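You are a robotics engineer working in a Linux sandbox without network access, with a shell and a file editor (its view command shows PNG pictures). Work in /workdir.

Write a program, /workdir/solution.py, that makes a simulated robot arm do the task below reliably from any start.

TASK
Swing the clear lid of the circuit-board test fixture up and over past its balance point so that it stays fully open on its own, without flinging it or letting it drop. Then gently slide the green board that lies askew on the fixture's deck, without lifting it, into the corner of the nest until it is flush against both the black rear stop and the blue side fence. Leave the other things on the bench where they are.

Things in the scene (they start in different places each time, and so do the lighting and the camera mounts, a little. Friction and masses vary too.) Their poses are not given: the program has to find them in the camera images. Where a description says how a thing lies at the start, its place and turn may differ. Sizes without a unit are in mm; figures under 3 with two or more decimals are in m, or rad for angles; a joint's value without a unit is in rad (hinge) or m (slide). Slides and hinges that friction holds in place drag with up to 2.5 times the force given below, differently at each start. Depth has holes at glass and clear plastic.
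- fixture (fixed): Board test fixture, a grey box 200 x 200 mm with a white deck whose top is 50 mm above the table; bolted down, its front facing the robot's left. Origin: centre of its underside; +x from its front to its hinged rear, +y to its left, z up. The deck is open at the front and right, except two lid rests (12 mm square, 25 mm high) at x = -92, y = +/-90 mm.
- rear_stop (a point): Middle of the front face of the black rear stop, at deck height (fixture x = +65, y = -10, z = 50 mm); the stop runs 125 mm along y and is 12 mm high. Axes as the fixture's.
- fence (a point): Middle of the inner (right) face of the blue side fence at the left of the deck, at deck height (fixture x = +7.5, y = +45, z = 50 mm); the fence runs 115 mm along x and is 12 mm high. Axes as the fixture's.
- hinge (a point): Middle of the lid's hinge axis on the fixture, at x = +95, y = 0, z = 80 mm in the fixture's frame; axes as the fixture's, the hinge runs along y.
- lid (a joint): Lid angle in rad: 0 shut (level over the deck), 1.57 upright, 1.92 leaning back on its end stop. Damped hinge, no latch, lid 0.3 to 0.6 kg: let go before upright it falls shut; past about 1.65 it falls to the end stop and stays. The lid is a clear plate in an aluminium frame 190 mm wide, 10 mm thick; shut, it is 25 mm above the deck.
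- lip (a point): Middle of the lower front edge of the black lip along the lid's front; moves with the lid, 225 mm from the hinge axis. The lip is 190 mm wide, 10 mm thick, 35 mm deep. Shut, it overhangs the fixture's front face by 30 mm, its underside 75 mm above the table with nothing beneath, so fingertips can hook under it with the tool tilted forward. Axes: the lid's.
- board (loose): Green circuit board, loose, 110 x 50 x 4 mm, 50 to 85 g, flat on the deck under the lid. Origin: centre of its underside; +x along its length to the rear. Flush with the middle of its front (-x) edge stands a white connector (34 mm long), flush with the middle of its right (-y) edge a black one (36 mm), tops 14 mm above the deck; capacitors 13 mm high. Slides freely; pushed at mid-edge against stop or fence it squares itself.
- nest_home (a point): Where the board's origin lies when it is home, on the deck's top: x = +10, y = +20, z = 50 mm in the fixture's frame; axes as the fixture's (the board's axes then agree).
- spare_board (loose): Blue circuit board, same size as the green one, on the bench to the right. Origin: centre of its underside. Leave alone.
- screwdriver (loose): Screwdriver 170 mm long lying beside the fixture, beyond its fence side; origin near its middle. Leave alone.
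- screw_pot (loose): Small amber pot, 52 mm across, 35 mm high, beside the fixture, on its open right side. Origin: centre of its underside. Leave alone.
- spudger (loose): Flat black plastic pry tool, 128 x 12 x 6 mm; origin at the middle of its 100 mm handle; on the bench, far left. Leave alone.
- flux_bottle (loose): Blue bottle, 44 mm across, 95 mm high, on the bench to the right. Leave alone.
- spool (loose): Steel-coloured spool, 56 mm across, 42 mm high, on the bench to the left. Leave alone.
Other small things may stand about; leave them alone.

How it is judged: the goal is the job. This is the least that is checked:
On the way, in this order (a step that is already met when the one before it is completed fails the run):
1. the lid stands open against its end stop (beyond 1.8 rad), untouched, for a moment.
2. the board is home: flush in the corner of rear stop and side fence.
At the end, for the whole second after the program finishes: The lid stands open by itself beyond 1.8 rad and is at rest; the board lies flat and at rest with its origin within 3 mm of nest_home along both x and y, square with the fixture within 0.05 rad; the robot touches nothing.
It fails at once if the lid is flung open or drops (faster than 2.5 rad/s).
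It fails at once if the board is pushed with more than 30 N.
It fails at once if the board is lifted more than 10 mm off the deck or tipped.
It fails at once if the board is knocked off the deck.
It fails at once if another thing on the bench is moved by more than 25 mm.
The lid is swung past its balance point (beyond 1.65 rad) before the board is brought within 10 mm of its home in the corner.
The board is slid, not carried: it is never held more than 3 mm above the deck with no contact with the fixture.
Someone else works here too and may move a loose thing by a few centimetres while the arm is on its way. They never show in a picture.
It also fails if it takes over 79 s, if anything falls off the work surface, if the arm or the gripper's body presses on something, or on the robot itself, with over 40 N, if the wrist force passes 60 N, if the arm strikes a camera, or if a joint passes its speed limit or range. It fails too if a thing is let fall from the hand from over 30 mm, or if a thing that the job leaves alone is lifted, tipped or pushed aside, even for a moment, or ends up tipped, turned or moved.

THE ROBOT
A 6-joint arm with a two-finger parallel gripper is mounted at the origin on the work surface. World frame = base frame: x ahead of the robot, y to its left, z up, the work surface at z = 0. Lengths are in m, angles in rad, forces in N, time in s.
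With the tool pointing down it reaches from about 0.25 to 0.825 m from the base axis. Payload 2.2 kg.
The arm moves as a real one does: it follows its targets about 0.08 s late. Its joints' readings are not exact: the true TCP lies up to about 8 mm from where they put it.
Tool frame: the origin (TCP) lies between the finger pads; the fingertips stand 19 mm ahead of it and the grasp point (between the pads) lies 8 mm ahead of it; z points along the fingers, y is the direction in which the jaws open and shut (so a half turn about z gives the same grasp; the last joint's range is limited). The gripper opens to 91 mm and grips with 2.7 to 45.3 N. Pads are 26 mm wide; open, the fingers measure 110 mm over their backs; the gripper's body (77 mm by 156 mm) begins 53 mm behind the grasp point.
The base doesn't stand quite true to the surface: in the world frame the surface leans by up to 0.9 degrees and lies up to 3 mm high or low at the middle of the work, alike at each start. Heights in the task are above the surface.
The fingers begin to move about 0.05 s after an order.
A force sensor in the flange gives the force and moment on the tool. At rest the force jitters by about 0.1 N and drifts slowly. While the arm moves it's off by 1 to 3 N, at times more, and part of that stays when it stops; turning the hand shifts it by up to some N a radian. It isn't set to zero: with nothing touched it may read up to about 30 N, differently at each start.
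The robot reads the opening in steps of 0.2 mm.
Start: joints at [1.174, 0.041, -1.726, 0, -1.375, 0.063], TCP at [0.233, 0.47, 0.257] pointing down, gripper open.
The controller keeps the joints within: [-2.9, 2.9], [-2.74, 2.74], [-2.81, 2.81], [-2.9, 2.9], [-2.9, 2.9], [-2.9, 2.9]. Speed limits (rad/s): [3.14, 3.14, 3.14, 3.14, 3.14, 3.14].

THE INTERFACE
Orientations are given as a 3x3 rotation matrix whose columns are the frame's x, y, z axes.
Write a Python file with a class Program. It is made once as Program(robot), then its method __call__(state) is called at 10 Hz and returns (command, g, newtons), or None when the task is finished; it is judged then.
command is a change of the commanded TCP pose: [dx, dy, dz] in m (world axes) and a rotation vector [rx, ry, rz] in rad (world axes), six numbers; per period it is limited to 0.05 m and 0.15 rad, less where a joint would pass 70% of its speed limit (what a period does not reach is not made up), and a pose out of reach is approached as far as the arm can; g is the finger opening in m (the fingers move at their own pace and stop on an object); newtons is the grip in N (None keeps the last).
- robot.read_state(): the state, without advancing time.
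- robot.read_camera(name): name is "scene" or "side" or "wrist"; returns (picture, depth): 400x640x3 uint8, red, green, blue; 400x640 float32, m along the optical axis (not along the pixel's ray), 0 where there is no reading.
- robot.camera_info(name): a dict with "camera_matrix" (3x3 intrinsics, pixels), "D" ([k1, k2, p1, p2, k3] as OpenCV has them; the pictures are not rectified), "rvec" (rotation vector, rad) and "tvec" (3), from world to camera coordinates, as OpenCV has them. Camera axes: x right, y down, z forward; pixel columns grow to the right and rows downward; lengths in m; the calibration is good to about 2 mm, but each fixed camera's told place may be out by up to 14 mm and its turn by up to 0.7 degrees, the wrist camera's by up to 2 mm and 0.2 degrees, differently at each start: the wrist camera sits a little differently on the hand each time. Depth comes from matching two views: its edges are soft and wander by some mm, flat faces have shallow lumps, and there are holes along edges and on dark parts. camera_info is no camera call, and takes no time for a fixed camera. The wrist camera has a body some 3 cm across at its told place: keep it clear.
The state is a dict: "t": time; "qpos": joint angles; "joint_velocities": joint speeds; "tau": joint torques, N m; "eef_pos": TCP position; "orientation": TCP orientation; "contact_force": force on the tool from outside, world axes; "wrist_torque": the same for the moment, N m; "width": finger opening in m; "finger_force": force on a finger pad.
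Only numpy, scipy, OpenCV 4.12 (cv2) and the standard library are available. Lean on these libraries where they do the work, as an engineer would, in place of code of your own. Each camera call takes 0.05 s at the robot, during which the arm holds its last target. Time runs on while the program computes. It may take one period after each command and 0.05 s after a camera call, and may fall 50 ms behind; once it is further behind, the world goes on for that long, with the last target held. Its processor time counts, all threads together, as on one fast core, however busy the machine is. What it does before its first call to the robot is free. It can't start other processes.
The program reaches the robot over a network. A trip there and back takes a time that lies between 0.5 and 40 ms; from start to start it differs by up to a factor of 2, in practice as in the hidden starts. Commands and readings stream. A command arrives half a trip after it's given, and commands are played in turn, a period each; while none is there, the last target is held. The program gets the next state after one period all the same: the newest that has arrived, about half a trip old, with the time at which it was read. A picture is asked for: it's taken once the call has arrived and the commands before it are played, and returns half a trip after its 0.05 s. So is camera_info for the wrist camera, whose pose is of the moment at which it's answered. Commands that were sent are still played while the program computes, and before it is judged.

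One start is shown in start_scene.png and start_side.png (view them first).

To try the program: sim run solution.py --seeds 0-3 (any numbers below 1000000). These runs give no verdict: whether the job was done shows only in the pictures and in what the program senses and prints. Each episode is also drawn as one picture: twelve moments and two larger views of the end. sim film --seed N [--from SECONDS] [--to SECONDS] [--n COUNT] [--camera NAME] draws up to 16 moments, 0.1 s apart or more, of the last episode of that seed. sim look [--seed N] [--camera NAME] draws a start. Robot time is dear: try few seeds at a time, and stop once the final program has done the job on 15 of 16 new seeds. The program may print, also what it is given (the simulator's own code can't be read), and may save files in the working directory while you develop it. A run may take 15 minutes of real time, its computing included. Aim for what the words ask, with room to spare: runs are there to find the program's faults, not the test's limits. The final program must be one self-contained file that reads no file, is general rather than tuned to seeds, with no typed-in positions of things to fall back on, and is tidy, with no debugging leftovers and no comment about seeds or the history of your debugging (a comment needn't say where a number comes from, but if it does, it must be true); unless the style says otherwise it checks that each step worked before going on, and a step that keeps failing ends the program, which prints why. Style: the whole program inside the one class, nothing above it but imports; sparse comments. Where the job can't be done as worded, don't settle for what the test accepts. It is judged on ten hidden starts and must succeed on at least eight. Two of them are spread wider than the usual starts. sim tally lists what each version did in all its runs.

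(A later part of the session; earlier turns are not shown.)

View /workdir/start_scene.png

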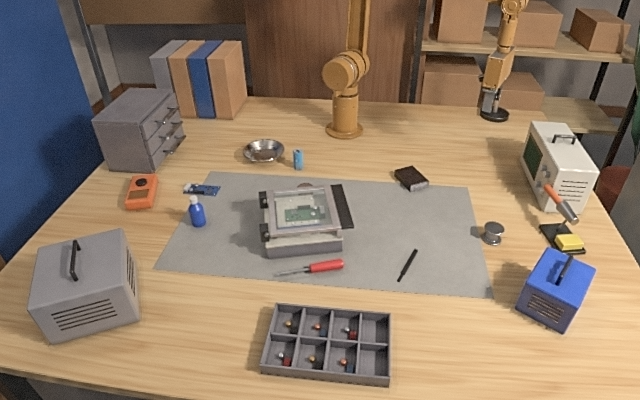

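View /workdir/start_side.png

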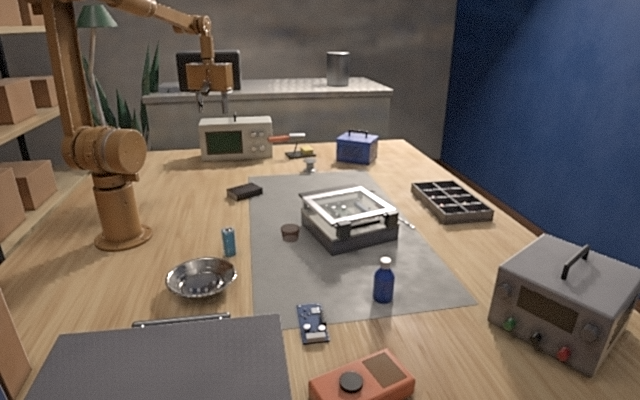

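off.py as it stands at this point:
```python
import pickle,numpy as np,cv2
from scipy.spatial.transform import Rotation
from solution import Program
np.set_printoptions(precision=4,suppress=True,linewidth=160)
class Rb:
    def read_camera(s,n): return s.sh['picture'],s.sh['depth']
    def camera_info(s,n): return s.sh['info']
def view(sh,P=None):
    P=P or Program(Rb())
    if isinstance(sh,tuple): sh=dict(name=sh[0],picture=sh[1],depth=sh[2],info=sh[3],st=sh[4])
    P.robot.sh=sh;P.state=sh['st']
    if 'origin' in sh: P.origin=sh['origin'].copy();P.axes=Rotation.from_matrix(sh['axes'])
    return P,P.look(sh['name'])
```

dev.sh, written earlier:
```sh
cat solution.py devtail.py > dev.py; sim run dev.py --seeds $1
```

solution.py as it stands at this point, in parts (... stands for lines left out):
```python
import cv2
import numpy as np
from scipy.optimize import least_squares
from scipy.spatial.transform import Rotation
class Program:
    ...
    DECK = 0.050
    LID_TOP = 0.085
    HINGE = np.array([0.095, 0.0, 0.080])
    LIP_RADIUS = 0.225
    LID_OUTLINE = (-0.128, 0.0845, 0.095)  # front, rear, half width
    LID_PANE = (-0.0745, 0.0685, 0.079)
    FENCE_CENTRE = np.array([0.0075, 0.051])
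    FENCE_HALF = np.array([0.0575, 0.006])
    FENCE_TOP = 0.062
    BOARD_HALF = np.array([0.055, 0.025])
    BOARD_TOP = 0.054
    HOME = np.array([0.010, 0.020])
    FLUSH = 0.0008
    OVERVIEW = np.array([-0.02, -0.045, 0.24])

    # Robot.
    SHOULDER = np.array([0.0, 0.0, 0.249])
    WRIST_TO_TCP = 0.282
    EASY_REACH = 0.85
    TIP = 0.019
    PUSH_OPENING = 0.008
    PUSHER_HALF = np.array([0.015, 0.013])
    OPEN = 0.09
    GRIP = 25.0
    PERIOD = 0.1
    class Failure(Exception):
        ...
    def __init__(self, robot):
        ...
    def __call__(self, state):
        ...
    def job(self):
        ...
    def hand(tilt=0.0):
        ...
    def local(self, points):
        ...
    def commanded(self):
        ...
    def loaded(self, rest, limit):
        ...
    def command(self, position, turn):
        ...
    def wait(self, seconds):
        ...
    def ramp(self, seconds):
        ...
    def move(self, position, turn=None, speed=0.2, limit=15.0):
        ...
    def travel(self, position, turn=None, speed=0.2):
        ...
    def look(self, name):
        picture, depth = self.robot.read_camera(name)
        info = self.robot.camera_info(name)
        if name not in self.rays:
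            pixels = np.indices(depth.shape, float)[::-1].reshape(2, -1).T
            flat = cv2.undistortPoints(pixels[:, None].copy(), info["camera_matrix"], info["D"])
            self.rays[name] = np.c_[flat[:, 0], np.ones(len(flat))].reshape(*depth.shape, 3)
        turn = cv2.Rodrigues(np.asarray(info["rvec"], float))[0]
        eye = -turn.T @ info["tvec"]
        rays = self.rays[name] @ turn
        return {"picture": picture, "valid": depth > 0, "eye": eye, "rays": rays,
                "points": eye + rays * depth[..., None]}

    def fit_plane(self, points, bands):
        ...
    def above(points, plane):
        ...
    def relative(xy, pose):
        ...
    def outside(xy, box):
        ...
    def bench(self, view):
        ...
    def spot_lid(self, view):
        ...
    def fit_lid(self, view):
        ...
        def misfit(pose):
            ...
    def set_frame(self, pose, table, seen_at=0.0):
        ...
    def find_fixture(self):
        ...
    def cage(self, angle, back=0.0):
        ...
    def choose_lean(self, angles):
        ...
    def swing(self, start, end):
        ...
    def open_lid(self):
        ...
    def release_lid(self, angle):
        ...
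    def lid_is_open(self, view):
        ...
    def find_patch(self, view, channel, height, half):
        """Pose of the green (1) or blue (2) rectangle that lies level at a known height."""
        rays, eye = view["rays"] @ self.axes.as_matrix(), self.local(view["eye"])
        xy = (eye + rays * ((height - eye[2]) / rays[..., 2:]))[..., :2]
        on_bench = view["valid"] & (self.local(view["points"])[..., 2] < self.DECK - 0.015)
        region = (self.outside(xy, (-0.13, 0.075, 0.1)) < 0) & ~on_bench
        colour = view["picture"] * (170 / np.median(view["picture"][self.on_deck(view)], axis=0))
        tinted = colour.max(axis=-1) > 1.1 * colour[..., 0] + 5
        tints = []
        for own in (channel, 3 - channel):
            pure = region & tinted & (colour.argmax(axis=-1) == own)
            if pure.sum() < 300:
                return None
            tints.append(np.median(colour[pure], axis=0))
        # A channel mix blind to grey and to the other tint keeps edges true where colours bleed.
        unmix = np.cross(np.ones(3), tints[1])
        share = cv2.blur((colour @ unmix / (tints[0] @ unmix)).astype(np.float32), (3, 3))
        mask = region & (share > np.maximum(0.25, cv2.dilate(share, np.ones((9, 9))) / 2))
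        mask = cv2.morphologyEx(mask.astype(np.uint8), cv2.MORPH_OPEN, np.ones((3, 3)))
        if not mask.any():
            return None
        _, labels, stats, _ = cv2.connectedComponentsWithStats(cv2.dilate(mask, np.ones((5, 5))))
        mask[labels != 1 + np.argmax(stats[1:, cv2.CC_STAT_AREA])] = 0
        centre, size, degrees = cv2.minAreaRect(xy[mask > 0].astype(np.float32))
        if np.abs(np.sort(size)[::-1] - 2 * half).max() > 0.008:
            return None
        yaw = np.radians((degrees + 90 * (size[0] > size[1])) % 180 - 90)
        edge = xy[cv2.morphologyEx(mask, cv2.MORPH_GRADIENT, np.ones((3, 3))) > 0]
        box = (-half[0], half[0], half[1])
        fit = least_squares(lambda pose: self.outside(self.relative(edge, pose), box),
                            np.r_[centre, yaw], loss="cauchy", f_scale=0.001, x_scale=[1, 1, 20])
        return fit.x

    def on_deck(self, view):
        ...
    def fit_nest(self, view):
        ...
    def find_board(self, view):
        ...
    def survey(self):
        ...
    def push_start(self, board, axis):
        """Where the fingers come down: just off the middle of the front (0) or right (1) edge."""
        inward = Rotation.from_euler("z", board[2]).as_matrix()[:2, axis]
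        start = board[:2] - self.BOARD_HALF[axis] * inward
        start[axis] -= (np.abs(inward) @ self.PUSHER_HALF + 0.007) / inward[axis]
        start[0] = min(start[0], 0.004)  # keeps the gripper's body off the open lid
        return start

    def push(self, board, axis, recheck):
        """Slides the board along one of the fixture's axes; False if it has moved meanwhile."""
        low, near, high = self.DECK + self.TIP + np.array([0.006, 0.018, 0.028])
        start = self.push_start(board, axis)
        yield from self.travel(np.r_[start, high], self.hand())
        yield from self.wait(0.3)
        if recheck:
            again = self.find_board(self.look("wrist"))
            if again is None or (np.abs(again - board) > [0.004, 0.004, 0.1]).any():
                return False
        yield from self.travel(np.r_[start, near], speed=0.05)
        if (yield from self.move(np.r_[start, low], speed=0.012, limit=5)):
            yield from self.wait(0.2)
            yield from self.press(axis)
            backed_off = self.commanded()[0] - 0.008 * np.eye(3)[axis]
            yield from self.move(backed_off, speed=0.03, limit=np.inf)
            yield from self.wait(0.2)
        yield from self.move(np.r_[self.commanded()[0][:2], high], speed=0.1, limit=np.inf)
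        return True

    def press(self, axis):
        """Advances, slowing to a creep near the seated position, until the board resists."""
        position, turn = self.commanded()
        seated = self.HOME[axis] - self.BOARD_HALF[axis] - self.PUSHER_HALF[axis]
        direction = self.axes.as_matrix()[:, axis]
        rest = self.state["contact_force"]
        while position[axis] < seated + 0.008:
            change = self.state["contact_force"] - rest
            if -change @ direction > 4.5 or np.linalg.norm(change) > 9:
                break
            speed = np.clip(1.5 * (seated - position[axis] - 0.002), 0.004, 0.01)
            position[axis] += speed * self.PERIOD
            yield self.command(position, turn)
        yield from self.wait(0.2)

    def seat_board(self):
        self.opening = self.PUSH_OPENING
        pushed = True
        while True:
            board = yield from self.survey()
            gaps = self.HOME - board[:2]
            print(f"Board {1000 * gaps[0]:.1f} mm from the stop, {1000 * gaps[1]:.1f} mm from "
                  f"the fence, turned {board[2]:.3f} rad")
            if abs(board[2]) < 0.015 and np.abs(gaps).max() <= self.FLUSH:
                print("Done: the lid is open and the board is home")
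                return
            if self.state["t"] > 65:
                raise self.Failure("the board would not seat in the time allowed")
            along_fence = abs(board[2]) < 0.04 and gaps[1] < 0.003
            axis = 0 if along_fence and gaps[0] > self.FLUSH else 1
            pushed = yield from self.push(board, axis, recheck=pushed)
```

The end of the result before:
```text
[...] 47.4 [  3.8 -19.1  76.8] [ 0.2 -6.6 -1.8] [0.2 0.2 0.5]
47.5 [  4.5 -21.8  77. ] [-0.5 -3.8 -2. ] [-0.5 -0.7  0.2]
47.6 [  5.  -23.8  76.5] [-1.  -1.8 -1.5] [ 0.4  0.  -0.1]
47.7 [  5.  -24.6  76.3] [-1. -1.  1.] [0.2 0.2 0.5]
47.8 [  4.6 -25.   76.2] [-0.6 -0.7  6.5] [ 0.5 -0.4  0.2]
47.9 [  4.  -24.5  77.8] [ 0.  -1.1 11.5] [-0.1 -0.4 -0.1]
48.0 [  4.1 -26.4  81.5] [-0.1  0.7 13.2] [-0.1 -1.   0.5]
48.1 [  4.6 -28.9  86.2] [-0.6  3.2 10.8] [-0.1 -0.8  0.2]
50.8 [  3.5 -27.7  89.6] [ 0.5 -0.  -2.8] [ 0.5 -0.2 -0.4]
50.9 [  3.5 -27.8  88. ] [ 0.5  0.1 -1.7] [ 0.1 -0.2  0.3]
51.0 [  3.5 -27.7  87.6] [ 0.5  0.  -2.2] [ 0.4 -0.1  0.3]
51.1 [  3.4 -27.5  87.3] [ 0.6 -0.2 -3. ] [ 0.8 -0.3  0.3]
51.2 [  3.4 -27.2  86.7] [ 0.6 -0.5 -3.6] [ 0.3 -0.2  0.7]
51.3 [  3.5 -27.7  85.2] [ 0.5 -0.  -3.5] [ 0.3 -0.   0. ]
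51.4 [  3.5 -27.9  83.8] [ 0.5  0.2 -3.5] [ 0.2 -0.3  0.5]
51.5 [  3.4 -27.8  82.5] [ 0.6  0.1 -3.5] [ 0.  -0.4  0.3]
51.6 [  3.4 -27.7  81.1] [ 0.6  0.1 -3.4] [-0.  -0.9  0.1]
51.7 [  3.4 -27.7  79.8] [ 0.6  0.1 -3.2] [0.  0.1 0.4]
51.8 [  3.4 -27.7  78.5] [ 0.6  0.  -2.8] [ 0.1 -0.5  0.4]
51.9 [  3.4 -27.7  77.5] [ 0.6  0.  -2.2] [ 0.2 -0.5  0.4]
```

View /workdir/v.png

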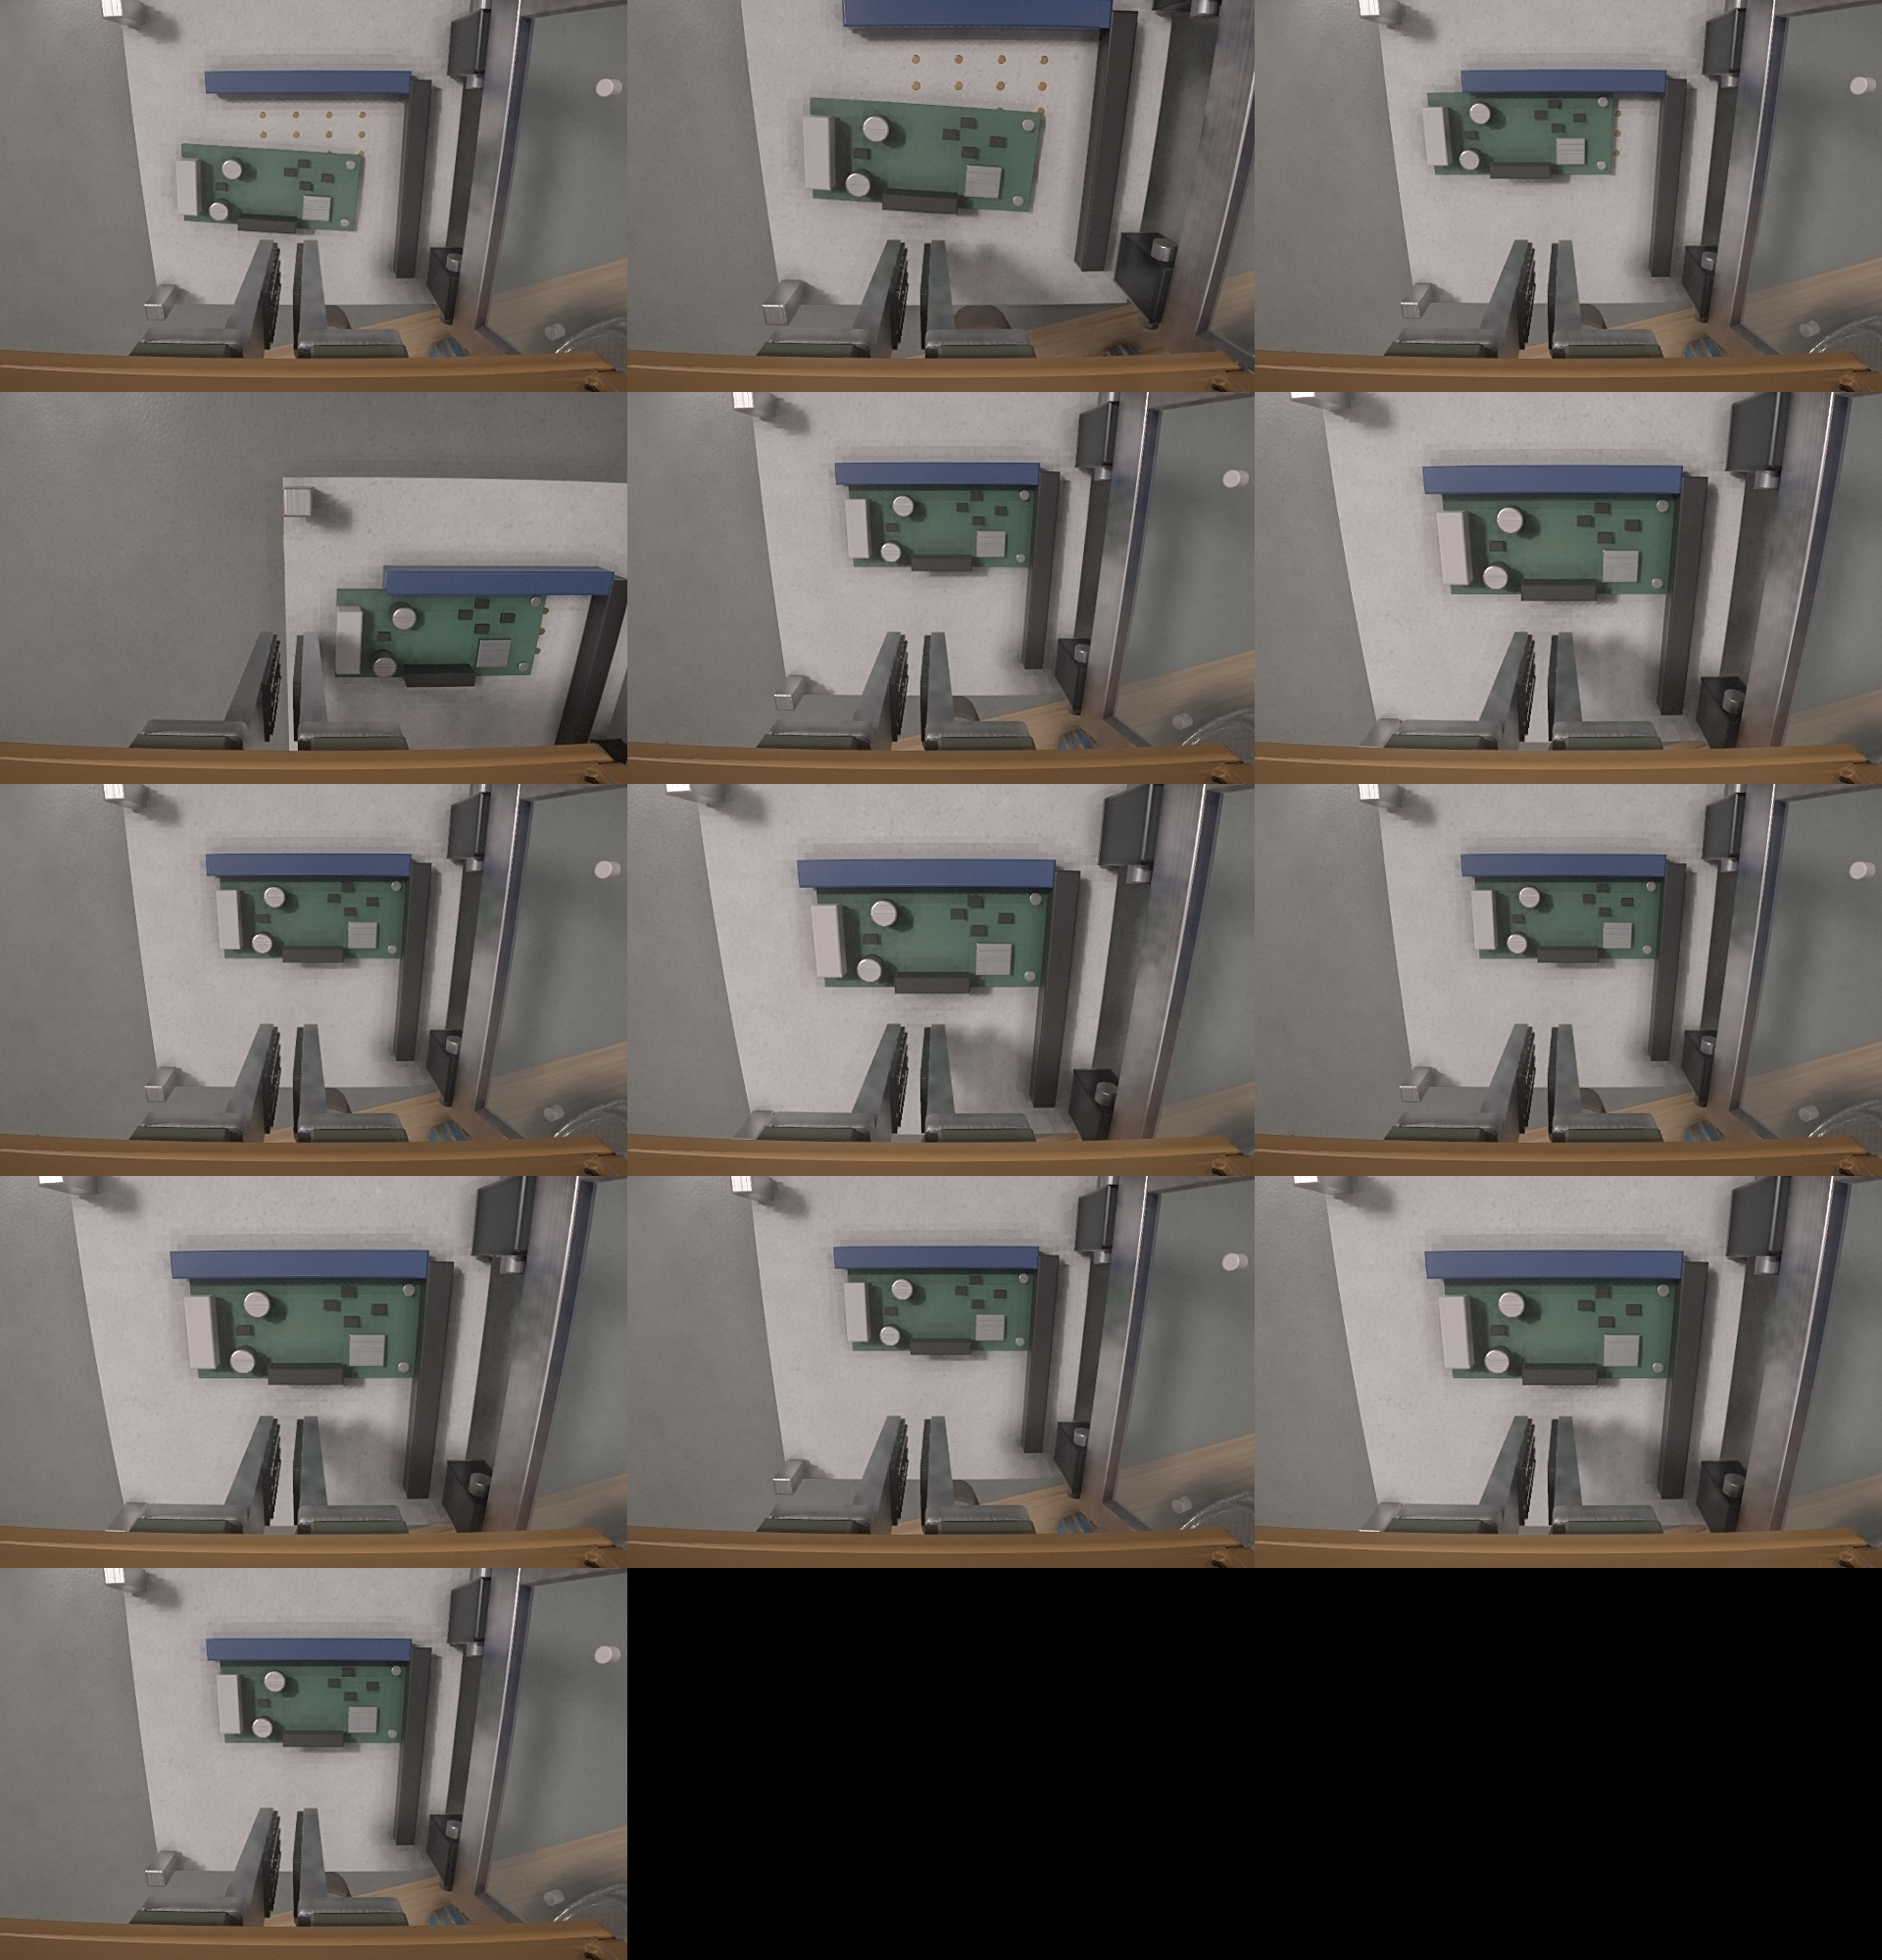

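```bash
cd /workdir; python3 - <<'E'
s=open('solution.py').read()
a=s.index("        share = cv2.blur(");b=s.index("        mask = cv2.morphologyEx(mask.astype")
s=s[:a]+'''        shade = np.clip(colour.sum(axis=-1) / tints[0].sum(), 0.3, 1)
        share = cv2.blur((colour @ unmix / (tints[0] @ unmix) / shade).astype(np.float32), (3, 3))
        mask = region & (share > 0.5)
'''+s[b:]
open('solution.py','w').write(s)
E
cat > t2.py <<'E'
import off,pickle,numpy as np,cv2,sys
src=open('solution.py').read().replace("        box = (-half","        self.dbg=(mask,share)\n        box = (-half")
ns={};exec(src,ns);ims=[]
for f in sys.argv[1:]:
    S,L=pickle.load(open(f,'rb'));out=[]
    for s in S[4:]:
        P,v=off.view(s,ns['Program'](off.Rb()));p=P.local(s['st']['eef_pos'])
        if p[2]>.12:
            P.fit_nest(v);m=P.dbg[0]
        b=P.find_board(v)
        out.append(('S' if p[2]>.12 else 'h')+str(None if b is None else ((b-[.01,.02,0])*1000).round(1)))
    im=v['picture'][...,::-1].copy()
    im=cv2.resize(im[50:200,190:450],None,fx=2.4,fy=2.4,interpolation=cv2.INTER_CUBIC)
    for mm,c in ((m,(0,255,255)),(P.dbg[0],(0,0,255))):
        mm=cv2.resize(mm[50:200,190:450]*255,None,fx=2.4,fy=2.4)>127
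        cv2.drawContours(im,cv2.findContours(mm.astype(np.uint8),cv2.RETR_LIST,1)[0],-1,c)
    ims.append(im)
    print(f,*out)
while len(ims)%3: ims.append(ims[0]*0)
cv2.imwrite('v.png',np.vstack([np.hstack(ims[i:i+3]) for i in range(0,len(ims),3)]))
E
python3 t2.py data/r_{997_496,34_536,984_503,42_661,95_578,959_562}.pkl
```

View /workdir/v.png

```text
data/r_997_496.pkl S[ -26.5  -23.2 -197.4] h[ -27.3  -23.5 -198. ] S[-31.3   0.3  -6.1] h[-32.1  -0.1  -8.8] S[-31.3   0.1  -3.2] h[-31.7  -0.3 -21.4] S[0.  0.2 0.1]
data/r_34_536.pkl S[ -34.4  -28.2 -150.1] h[ -34.8  -28.4 -147.6] S[-38.2   0.2  -6.3] h[-38.6   0.2  -7.3] S[-38.4   0.2  -2.8] h[-38.5  -0.7 -44.6] S[0.3 0.1 2.2]
data/r_984_503.pkl S[-26.7 -32.9 -68.6] h[-26.6 -33.5 -62.9] S[-28.5  -0.4 -12. ] h[-28.4   0.3  -4. ] S[ 0.9 -1.2 29.5] h[ 1.  -1.1 24.3] S[ 0.9 -1.2 30.4] h[ 1.  -1.8 30.8] S[ 1.1 -1.1 32.7] h[ 1.3 -1.4 30.1] S[ 1.  -1.  30.2] h[ 1.2 -1.7 27.4] S[ 1.  -1.1 27.1]
data/r_42_661.pkl S[-26.  -35.1 158. ] h[-26.4 -35.7 155.7] S[-21.7  -0.6 -20.8] h[-21.5  -3.4   6.9] S[ 0.9 -1.5 25.4] h[ 0.6 -2.6 15. ] S[ 0.8 -1.5 32.6] h[ 0.8 -2.2 21.9] S[ 0.9 -1.4 33. ] h[ 0.7 -2.6 15.7] S[ 0.8 -1.4 34.9] h[ 0.7 -2.6 17.6] S[ 0.8 -1.5 29.8]
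data/r_95_578.pkl S[-33.1 -29.   46.5] h[-33.  -29.3  49.6] S[-31.9   0.2  -5.1] h[-31.1  -0.3 -11.5] S[ 0.5 -0.4  1.5]
data/r_959_562.pkl S[-20.8 -25.9  32.6] h[-20.4 -26.4  35.1] S[-19.6   0.4  -6.4] h[-19.9   0.3  -8.4] S[ 0.6 -0.  -1.3]
```

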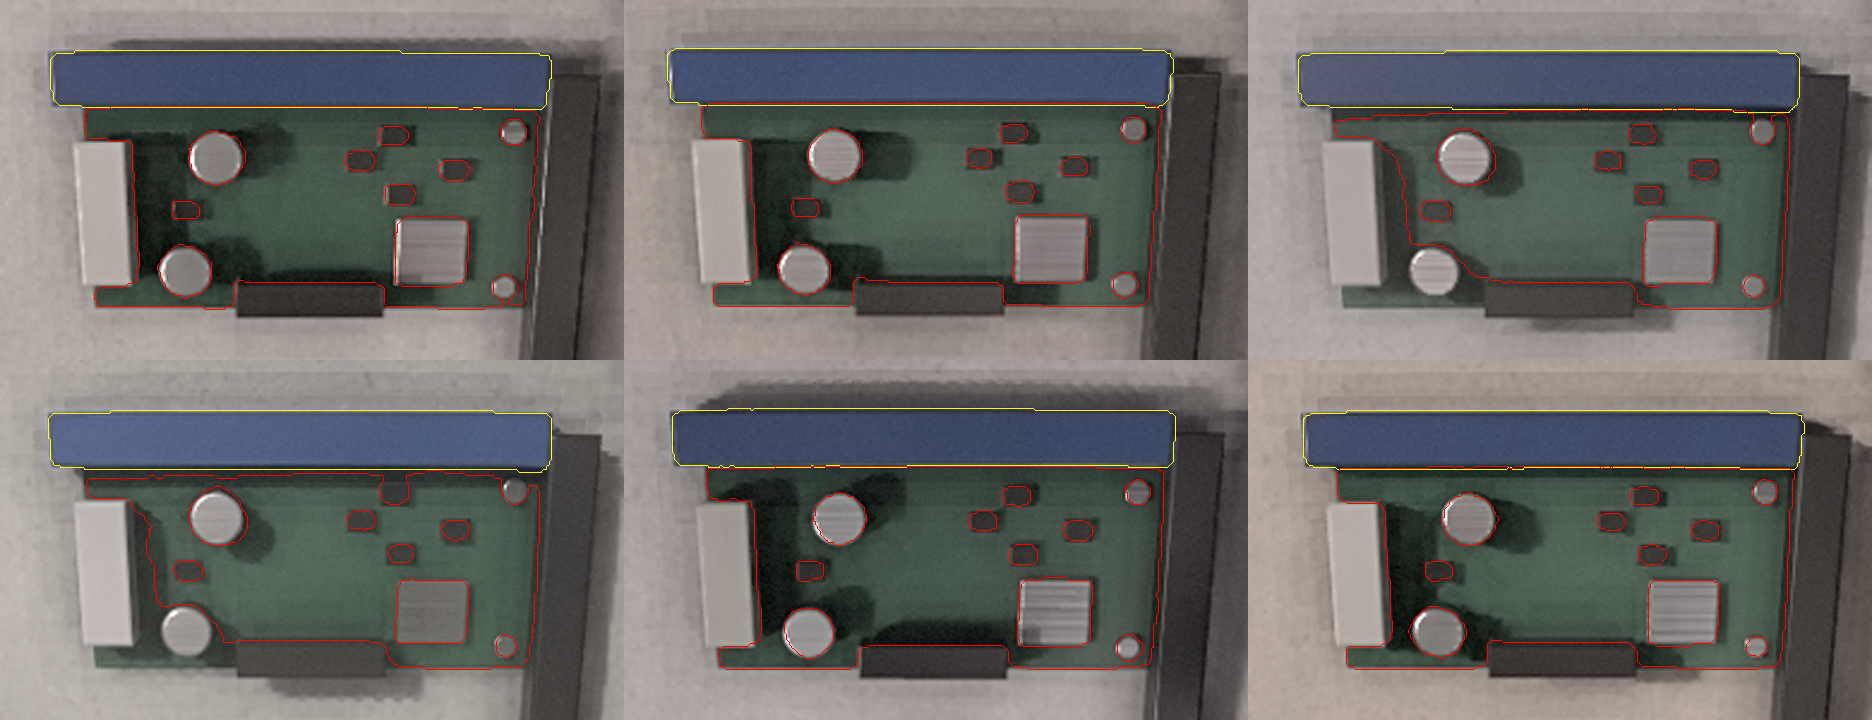

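```bash
cd /workdir; sed -i 's/(share > 0.5)/(share > 0.25)/' solution.py; sed -i 's/^    ims.append(im)/    ims.append(im); ims2.append(cv2.resize(cv2.applyColorMap(np.clip(P.dbg[1][50:200,190:450]*200+40,0,255).astype(np.uint8),cv2.COLORMAP_JET),None,fx=2.4,fy=2.4))/; s/ims=\[\]/ims=[];ims2=[]/; s/^while len/ims+=ims2\nwhile len/' t2.py; python3 t2.py data/r_{997_496,34_536,984_503,42_661,95_578,959_562}.pkl
```

View /workdir/v.png

```text
data/r_997_496.pkl S[ -25.5  -22.9 -197.1] h[ -26.6  -23.4 -197.2] S[-30.6   0.3  -6.8] h[-31.5   0.1  -9.1] S[-30.6   0.4  -5.9] h[-31.   -1.6 -18.8] S[ 0.8  0.3 -0.1]
data/r_34_536.pkl S[ -33.6  -27.7 -150.9] h[ -34.2  -28.2 -147.3] S[-37.3   0.4  -4.1] h[-38.1   0.5 -12.7] S[-37.5   0.5  -4.4] h[-37.6   0.1 -37.8] S[1.1 0.4 3.5]
data/r_984_503.pkl S[-25.7 -32.2 -70.7] h[-26.  -33.  -66.5] S[-27.7  -0.4  -7.6] h[-27.7  -0.4 -30.2] S[ 2.1 -0.  13.1] h[ 1.8 -0.3  5.1] S[ 1.8 -0.8  0.3] h[ 1.8 -0.7  3.1] S[ 1.9 -0.7  4.7] h[ 2.  -0.5  5.3] S[ 1.8 -0.3  6.6] h[ 2.  -0.6  4.7] S[ 1.8 -0.5  3.1]
data/r_42_661.pkl S[-25.2 -34.4 151.8] h[-25.8 -35.1 154. ] S[-20.8  -0.4  -8.2] h[-20.7  -1.2 -33. ] S[ 1.7 -0.9 -5.4] h[ 1.6 -0.9  0.5] S[ 1.7 -1.  -0.9] h[ 1.8 -0.7  1.6] S[ 1.7 -1.1 -1.2] h[ 1.7 -1.1  1.5] S[2.1 0.2 9.2] h[ 1.7 -1.  -1.5] S[ 2.2 -0.  10.1]
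data/r_95_578.pkl S[-31.9 -28.7  48.6] h[-32.4 -29.   46.5] S[-31.    0.2  -4.1] h[-30.3  -1.8 -17.8] S[ 1.4 -0.1  2.2]
data/r_959_562.pkl S[-19.9 -25.5  29.3] h[-19.9 -26.   32.3] S[-18.7   0.1  -4.2] h[-19.3  -1.1 -20.7] S[1.6 0.1 3.3]
```

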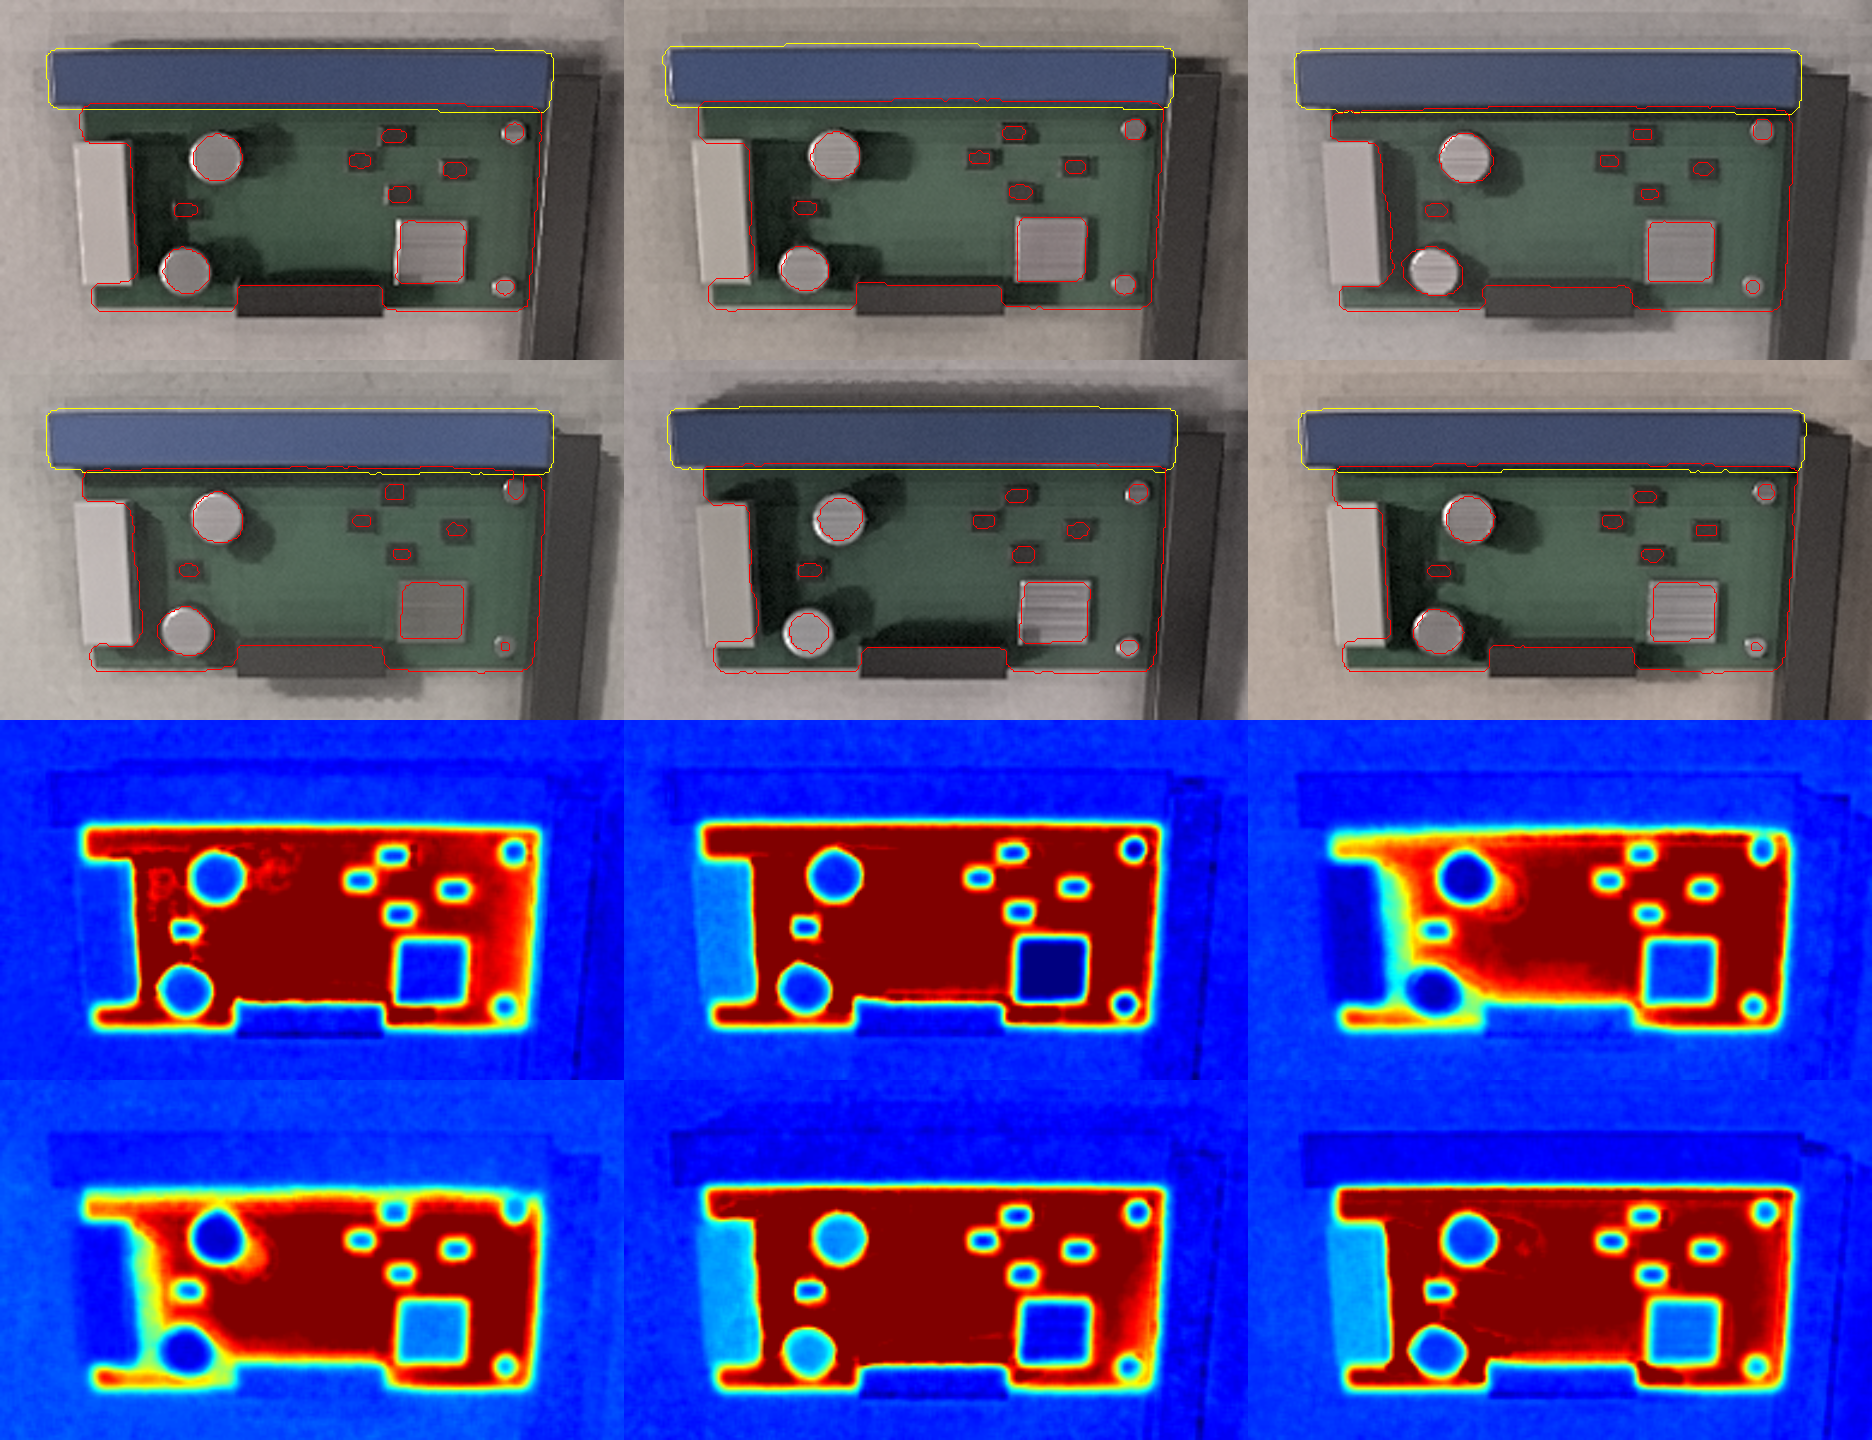

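```bash
cd /workdir; python3 - <<'E'
s=open('solution.py').read()
def rep(a,b):
    global s
    assert s.count(a)==1,a
    s=s.replace(a,b)
rep(''' "rays": rays,\n''',''' "rays": rays, "info": info,\n''')
rep("(share > 0.25)","(share > 0.33)")
rep('''        return fit.x
''','''        return self.sharpen(view, np.dstack([colour[..., 0], share]), fit.x, height, half)

    def sharpen(self, view, layers, pose, height, half):
        """Refines a patch's pose on the crisp steps in brightness where it borders the deck."""
        spots, normals = [], []
        for normal in np.array([[1, 0], [-1, 0], [0, 1], [0, -1]]):
            extent = np.abs(normal[::-1]) @ half - 0.001
            for along in np.arange(-extent, extent, 0.001):
                spots.append(normal * half + along * normal[::-1])
                normals.append(normal)
        spots, normals = np.array(spots), np.array(normals)
        offsets = np.linspace(-0.003, 0.003, 25)
        probes = spots[:, None] + offsets[:, None] * normals[:, None]
        probes = self.relative(probes, np.array([0, 0, -pose[2]])) + pose[:2]
        world = self.origin + self.axes.apply(np.insert(probes.reshape(-1, 2), 2, height, axis=1))
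        lens = [view["info"][key] for key in ("rvec", "tvec", "camera_matrix", "D")]
        pixels = cv2.projectPoints(world, *lens)[0].reshape(probes.shape).astype(np.float32)
        red, share = np.moveaxis(cv2.remap(layers, pixels, None, cv2.INTER_LINEAR), -1, 0)
        steps = np.gradient(np.log(red + 20), axis=1)
        peaks = (steps > 0.4 * steps.max(axis=1, keepdims=True)) & (steps >= np.roll(steps, -1, 1))
        first = peaks.argmax(axis=1)
        good = (share[:, 3] > 0.3) & (red[:, -3:].min(axis=1) > red[:, 3] + 35) & (first > 3)
        edge, spots, normals = probes[good, first[good]], spots[good], normals[good]

        def misfit(trial):
            errors = np.sum((self.relative(edge, trial) - spots) * normals, axis=1)
            return np.r_[errors, 0.3 * (trial - pose) * [1, 1, half[0]]]

        return least_squares(misfit, pose, loss="soft_l1", f_scale=0.0003, x_scale=[1, 1, 20]).x
''')
open('solution.py','w').write(s)
E
python3 t2.py data/r_{997_496,34_536,984_503,42_661,95_578,959_562}.pkl
```

```text
data/r_997_496.pkl S[ -27.2  -23.1 -196.6] h[ -27.   -23.4 -198.2] S[-32.    0.1   0.6] h[-31.8   0.3  -5.5] S[-32.    0.3  -0.6] h[-31.5   0.2 -10.2] S[-0.6  0.1  3. ]
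data/r_34_536.pkl S[ -34.9  -28.2 -149. ] h[ -34.7  -28.5 -147.4] S[-38.9   0.1  -0.9] h[-38.7   0.5  -3.9] S[-38.9   0.4  -1.5] h[-38.2   0.7 -15.5] S[-0.5  0.3 -1. ]
data/r_984_503.pkl S[-26.4 -33.1 -70.9] h[-26.1 -33.4 -66.1] S[-28.3   0.1  -3.1] h[-28.1   0.3  -9.8] S[ 0.   0.2 -4.6] h[-0.2  0.3 -1.1] S[ 0.2  0.1 -1.2] h[-0.1 -0.2 -0.7] S[0.2 0.1 0.3] h[0.2 0.1 0.5] S[ 0.2  0.4 -1.5] h[ 0.1  0.1 -0.3] S[ 0.2  0.3 -1.3]
data/r_42_661.pkl S[-25.5 -35.5 159.3] h[-24.9 -35.6 156. ] S[-21.    0.1   1. ] h[-21.4   0.3  -3.3] S[ 0.2  0.1 -0.9] h[-0.2 -0.4  1.7] S[ 0.2 -0.  -0.2] h[ 0.  -0.3  2.3] S[ 0.3 -0.2  2.6] h[-0.  -0.3  2.1] S[0.3 0.2 3. ] h[ 0.  -0.6  2.4] S[ 0.2  0.2 -1.1]
data/r_95_578.pkl S[-32.3 -29.   49.5] h[-32.9 -29.2  47.2] S[-31.6   0.1   0.4] h[-31.1  -0.3  -3. ] S[ 0.1 -0.2 -7. ]
data/r_959_562.pkl S[-21.1 -25.8  34.3] h[-20.  -26.5  36.1] S[-20.1   0.3  -2.7] h[-19.8   0.3  -7.6] S[-0.8  0.3 -2.8]
```

```bash
cd /workdir; python3 - <<'E'
s=open('solution.py').read()
a=s.index("    def push(self")
s=s[:a]+'''    def push(self, board, axis, recheck):
        """Slides the board along one of the fixture's axes: "firm", "loose" or "moved"."""
        low, near, high = self.DECK + self.TIP + np.array([0.006, 0.018, 0.028])
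        start = self.push_start(board, axis)
        yield from self.travel(np.r_[start, high], self.hand())
        yield from self.wait(0.3)
        if recheck:
            again = self.find_board(self.look("wrist"))
            if again is None or (np.abs(again - board) > [0.004, 0.004, 0.1]).any():
                return "moved"
        yield from self.travel(np.r_[start, near], speed=0.05)
        firm = False
        if (yield from self.move(np.r_[start, low], speed=0.012, limit=5)):
            yield from self.wait(0.2)
            firm = yield from self.press(axis)
            yield from self.wait(0.2)
            backed_off = self.commanded()[0] - 0.008 * np.eye(3)[axis]
            yield from self.move(backed_off, speed=0.03, limit=np.inf)
            yield from self.wait(0.2)
        yield from self.move(np.r_[self.commanded()[0][:2], high], speed=0.1, limit=np.inf)
        return "firm" if firm else "loose"

    def press(self, axis):
        """Advances, creeping over the last millimetres; returns whether the board resisted."""
        position, turn = self.commanded()
        seated = self.HOME[axis] - self.BOARD_HALF[axis] - self.PUSHER_HALF[axis]
        direction = self.axes.as_matrix()[:, axis]
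        rest = self.state["contact_force"]
        while position[axis] < seated + 0.008:
            change = self.state["contact_force"] - rest
            if -change @ direction > 4.5:
                return True
            if np.linalg.norm(change) > 9:
                break
            speed = np.clip(1.5 * (seated - position[axis] - 0.002), 0.004, 0.01)
            position[axis] += speed * self.PERIOD
            yield self.command(position, turn)
        return False

    def seat_board(self):
        self.opening = self.PUSH_OPENING
        axis, outcome, felt = None, None, set()
        while True:
            board = yield from self.survey()
            gaps = self.HOME - board[:2]
            print(f"Board {1000 * gaps[0]:.1f} mm from the stop, {1000 * gaps[1]:.1f} mm from "
                  f"the fence, turned {board[2]:.3f} rad")
            if abs(board[2]) < 0.02 and np.abs(gaps).max() < 0.002:
                # A gap close to what the camera can resolve is settled by touch.
                if outcome == "firm":
                    felt.add(axis)
                doubtful = [side for side in (0, 1) if gaps[side] > self.FLUSH and side not in felt]
                if not doubtful:
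                    print("Done: the lid is open and the board is home")
                    return
                axis = doubtful[0]
            else:
                felt.clear()
                along_fence = abs(board[2]) < 0.04 and gaps[1] < 0.003
                axis = 0 if along_fence and gaps[0] > self.FLUSH else 1
            if self.state["t"] > 65:
                raise self.Failure("the board would not seat in the time allowed")
            outcome = yield from self.push(board, axis, recheck=outcome != "moved")
'''
s=s.replace("FLUSH = 0.0008","FLUSH = 0.0005")
open('solution.py','w').write(s)
E
bash dev.sh 15-15; sed 's/EASY_REACH = 0.85/EASY_REACH = 0.5/' dev.py > dev_lean.py; sim run dev_lean.py --seeds 16
```

```text
seed 15: ran (43.26 s, 1.43 s of it while the program computed)
  peaks (forces smoothed over 0.04 s; joint_speed as a share of its limit): {'wrist_N': 9.3, 'joint_speed': 0.29}
  printed:
    Lid at 1.92 rad
    Board 26.4 mm from the stop, 33.1 mm from the fence, turned -0.071 rad
    Board 28.1 mm from the stop, -0.1 mm from the fence, turned -0.001 rad
    Board -0.0 mm from the stop, -0.3 mm from the fence, turned -0.006 rad
    Done: the lid is open and the board is home
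    /workdir/data/r_984_502.pkl fixture [ 0.5021 -0.0557 -0.0003] [  -0.7327   -0.8549 -105.5366] lean 0.0
seed 15 drawn, picture: /workdir/pics/film_14_15.png
1 run
seed 16: ran (42.64 s, 1.37 s of it while the program computed)
  peaks (forces smoothed over 0.04 s; joint_speed as a share of its limit): {'wrist_N': 8.36, 'joint_speed': 0.33}
  printed:
    Lid at 1.92 rad
    Board 25.1 mm from the stop, 35.5 mm from the fence, turned 0.161 rad
    Board 20.6 mm from the stop, -0.2 mm from the fence, turned 0.002 rad
    Board -0.3 mm from the stop, 0.1 mm from the fence, turned 0.006 rad
    Done: the lid is open and the board is home
    /workdir/data/r_42_661.pkl fixture [ 0.6613  0.0331 -0.0036] [ -0.9023  -0.949  -95.4127] lean 0.45
seed 16 drawn, picture: /workdir/pics/film_15_16.png
1 run
```

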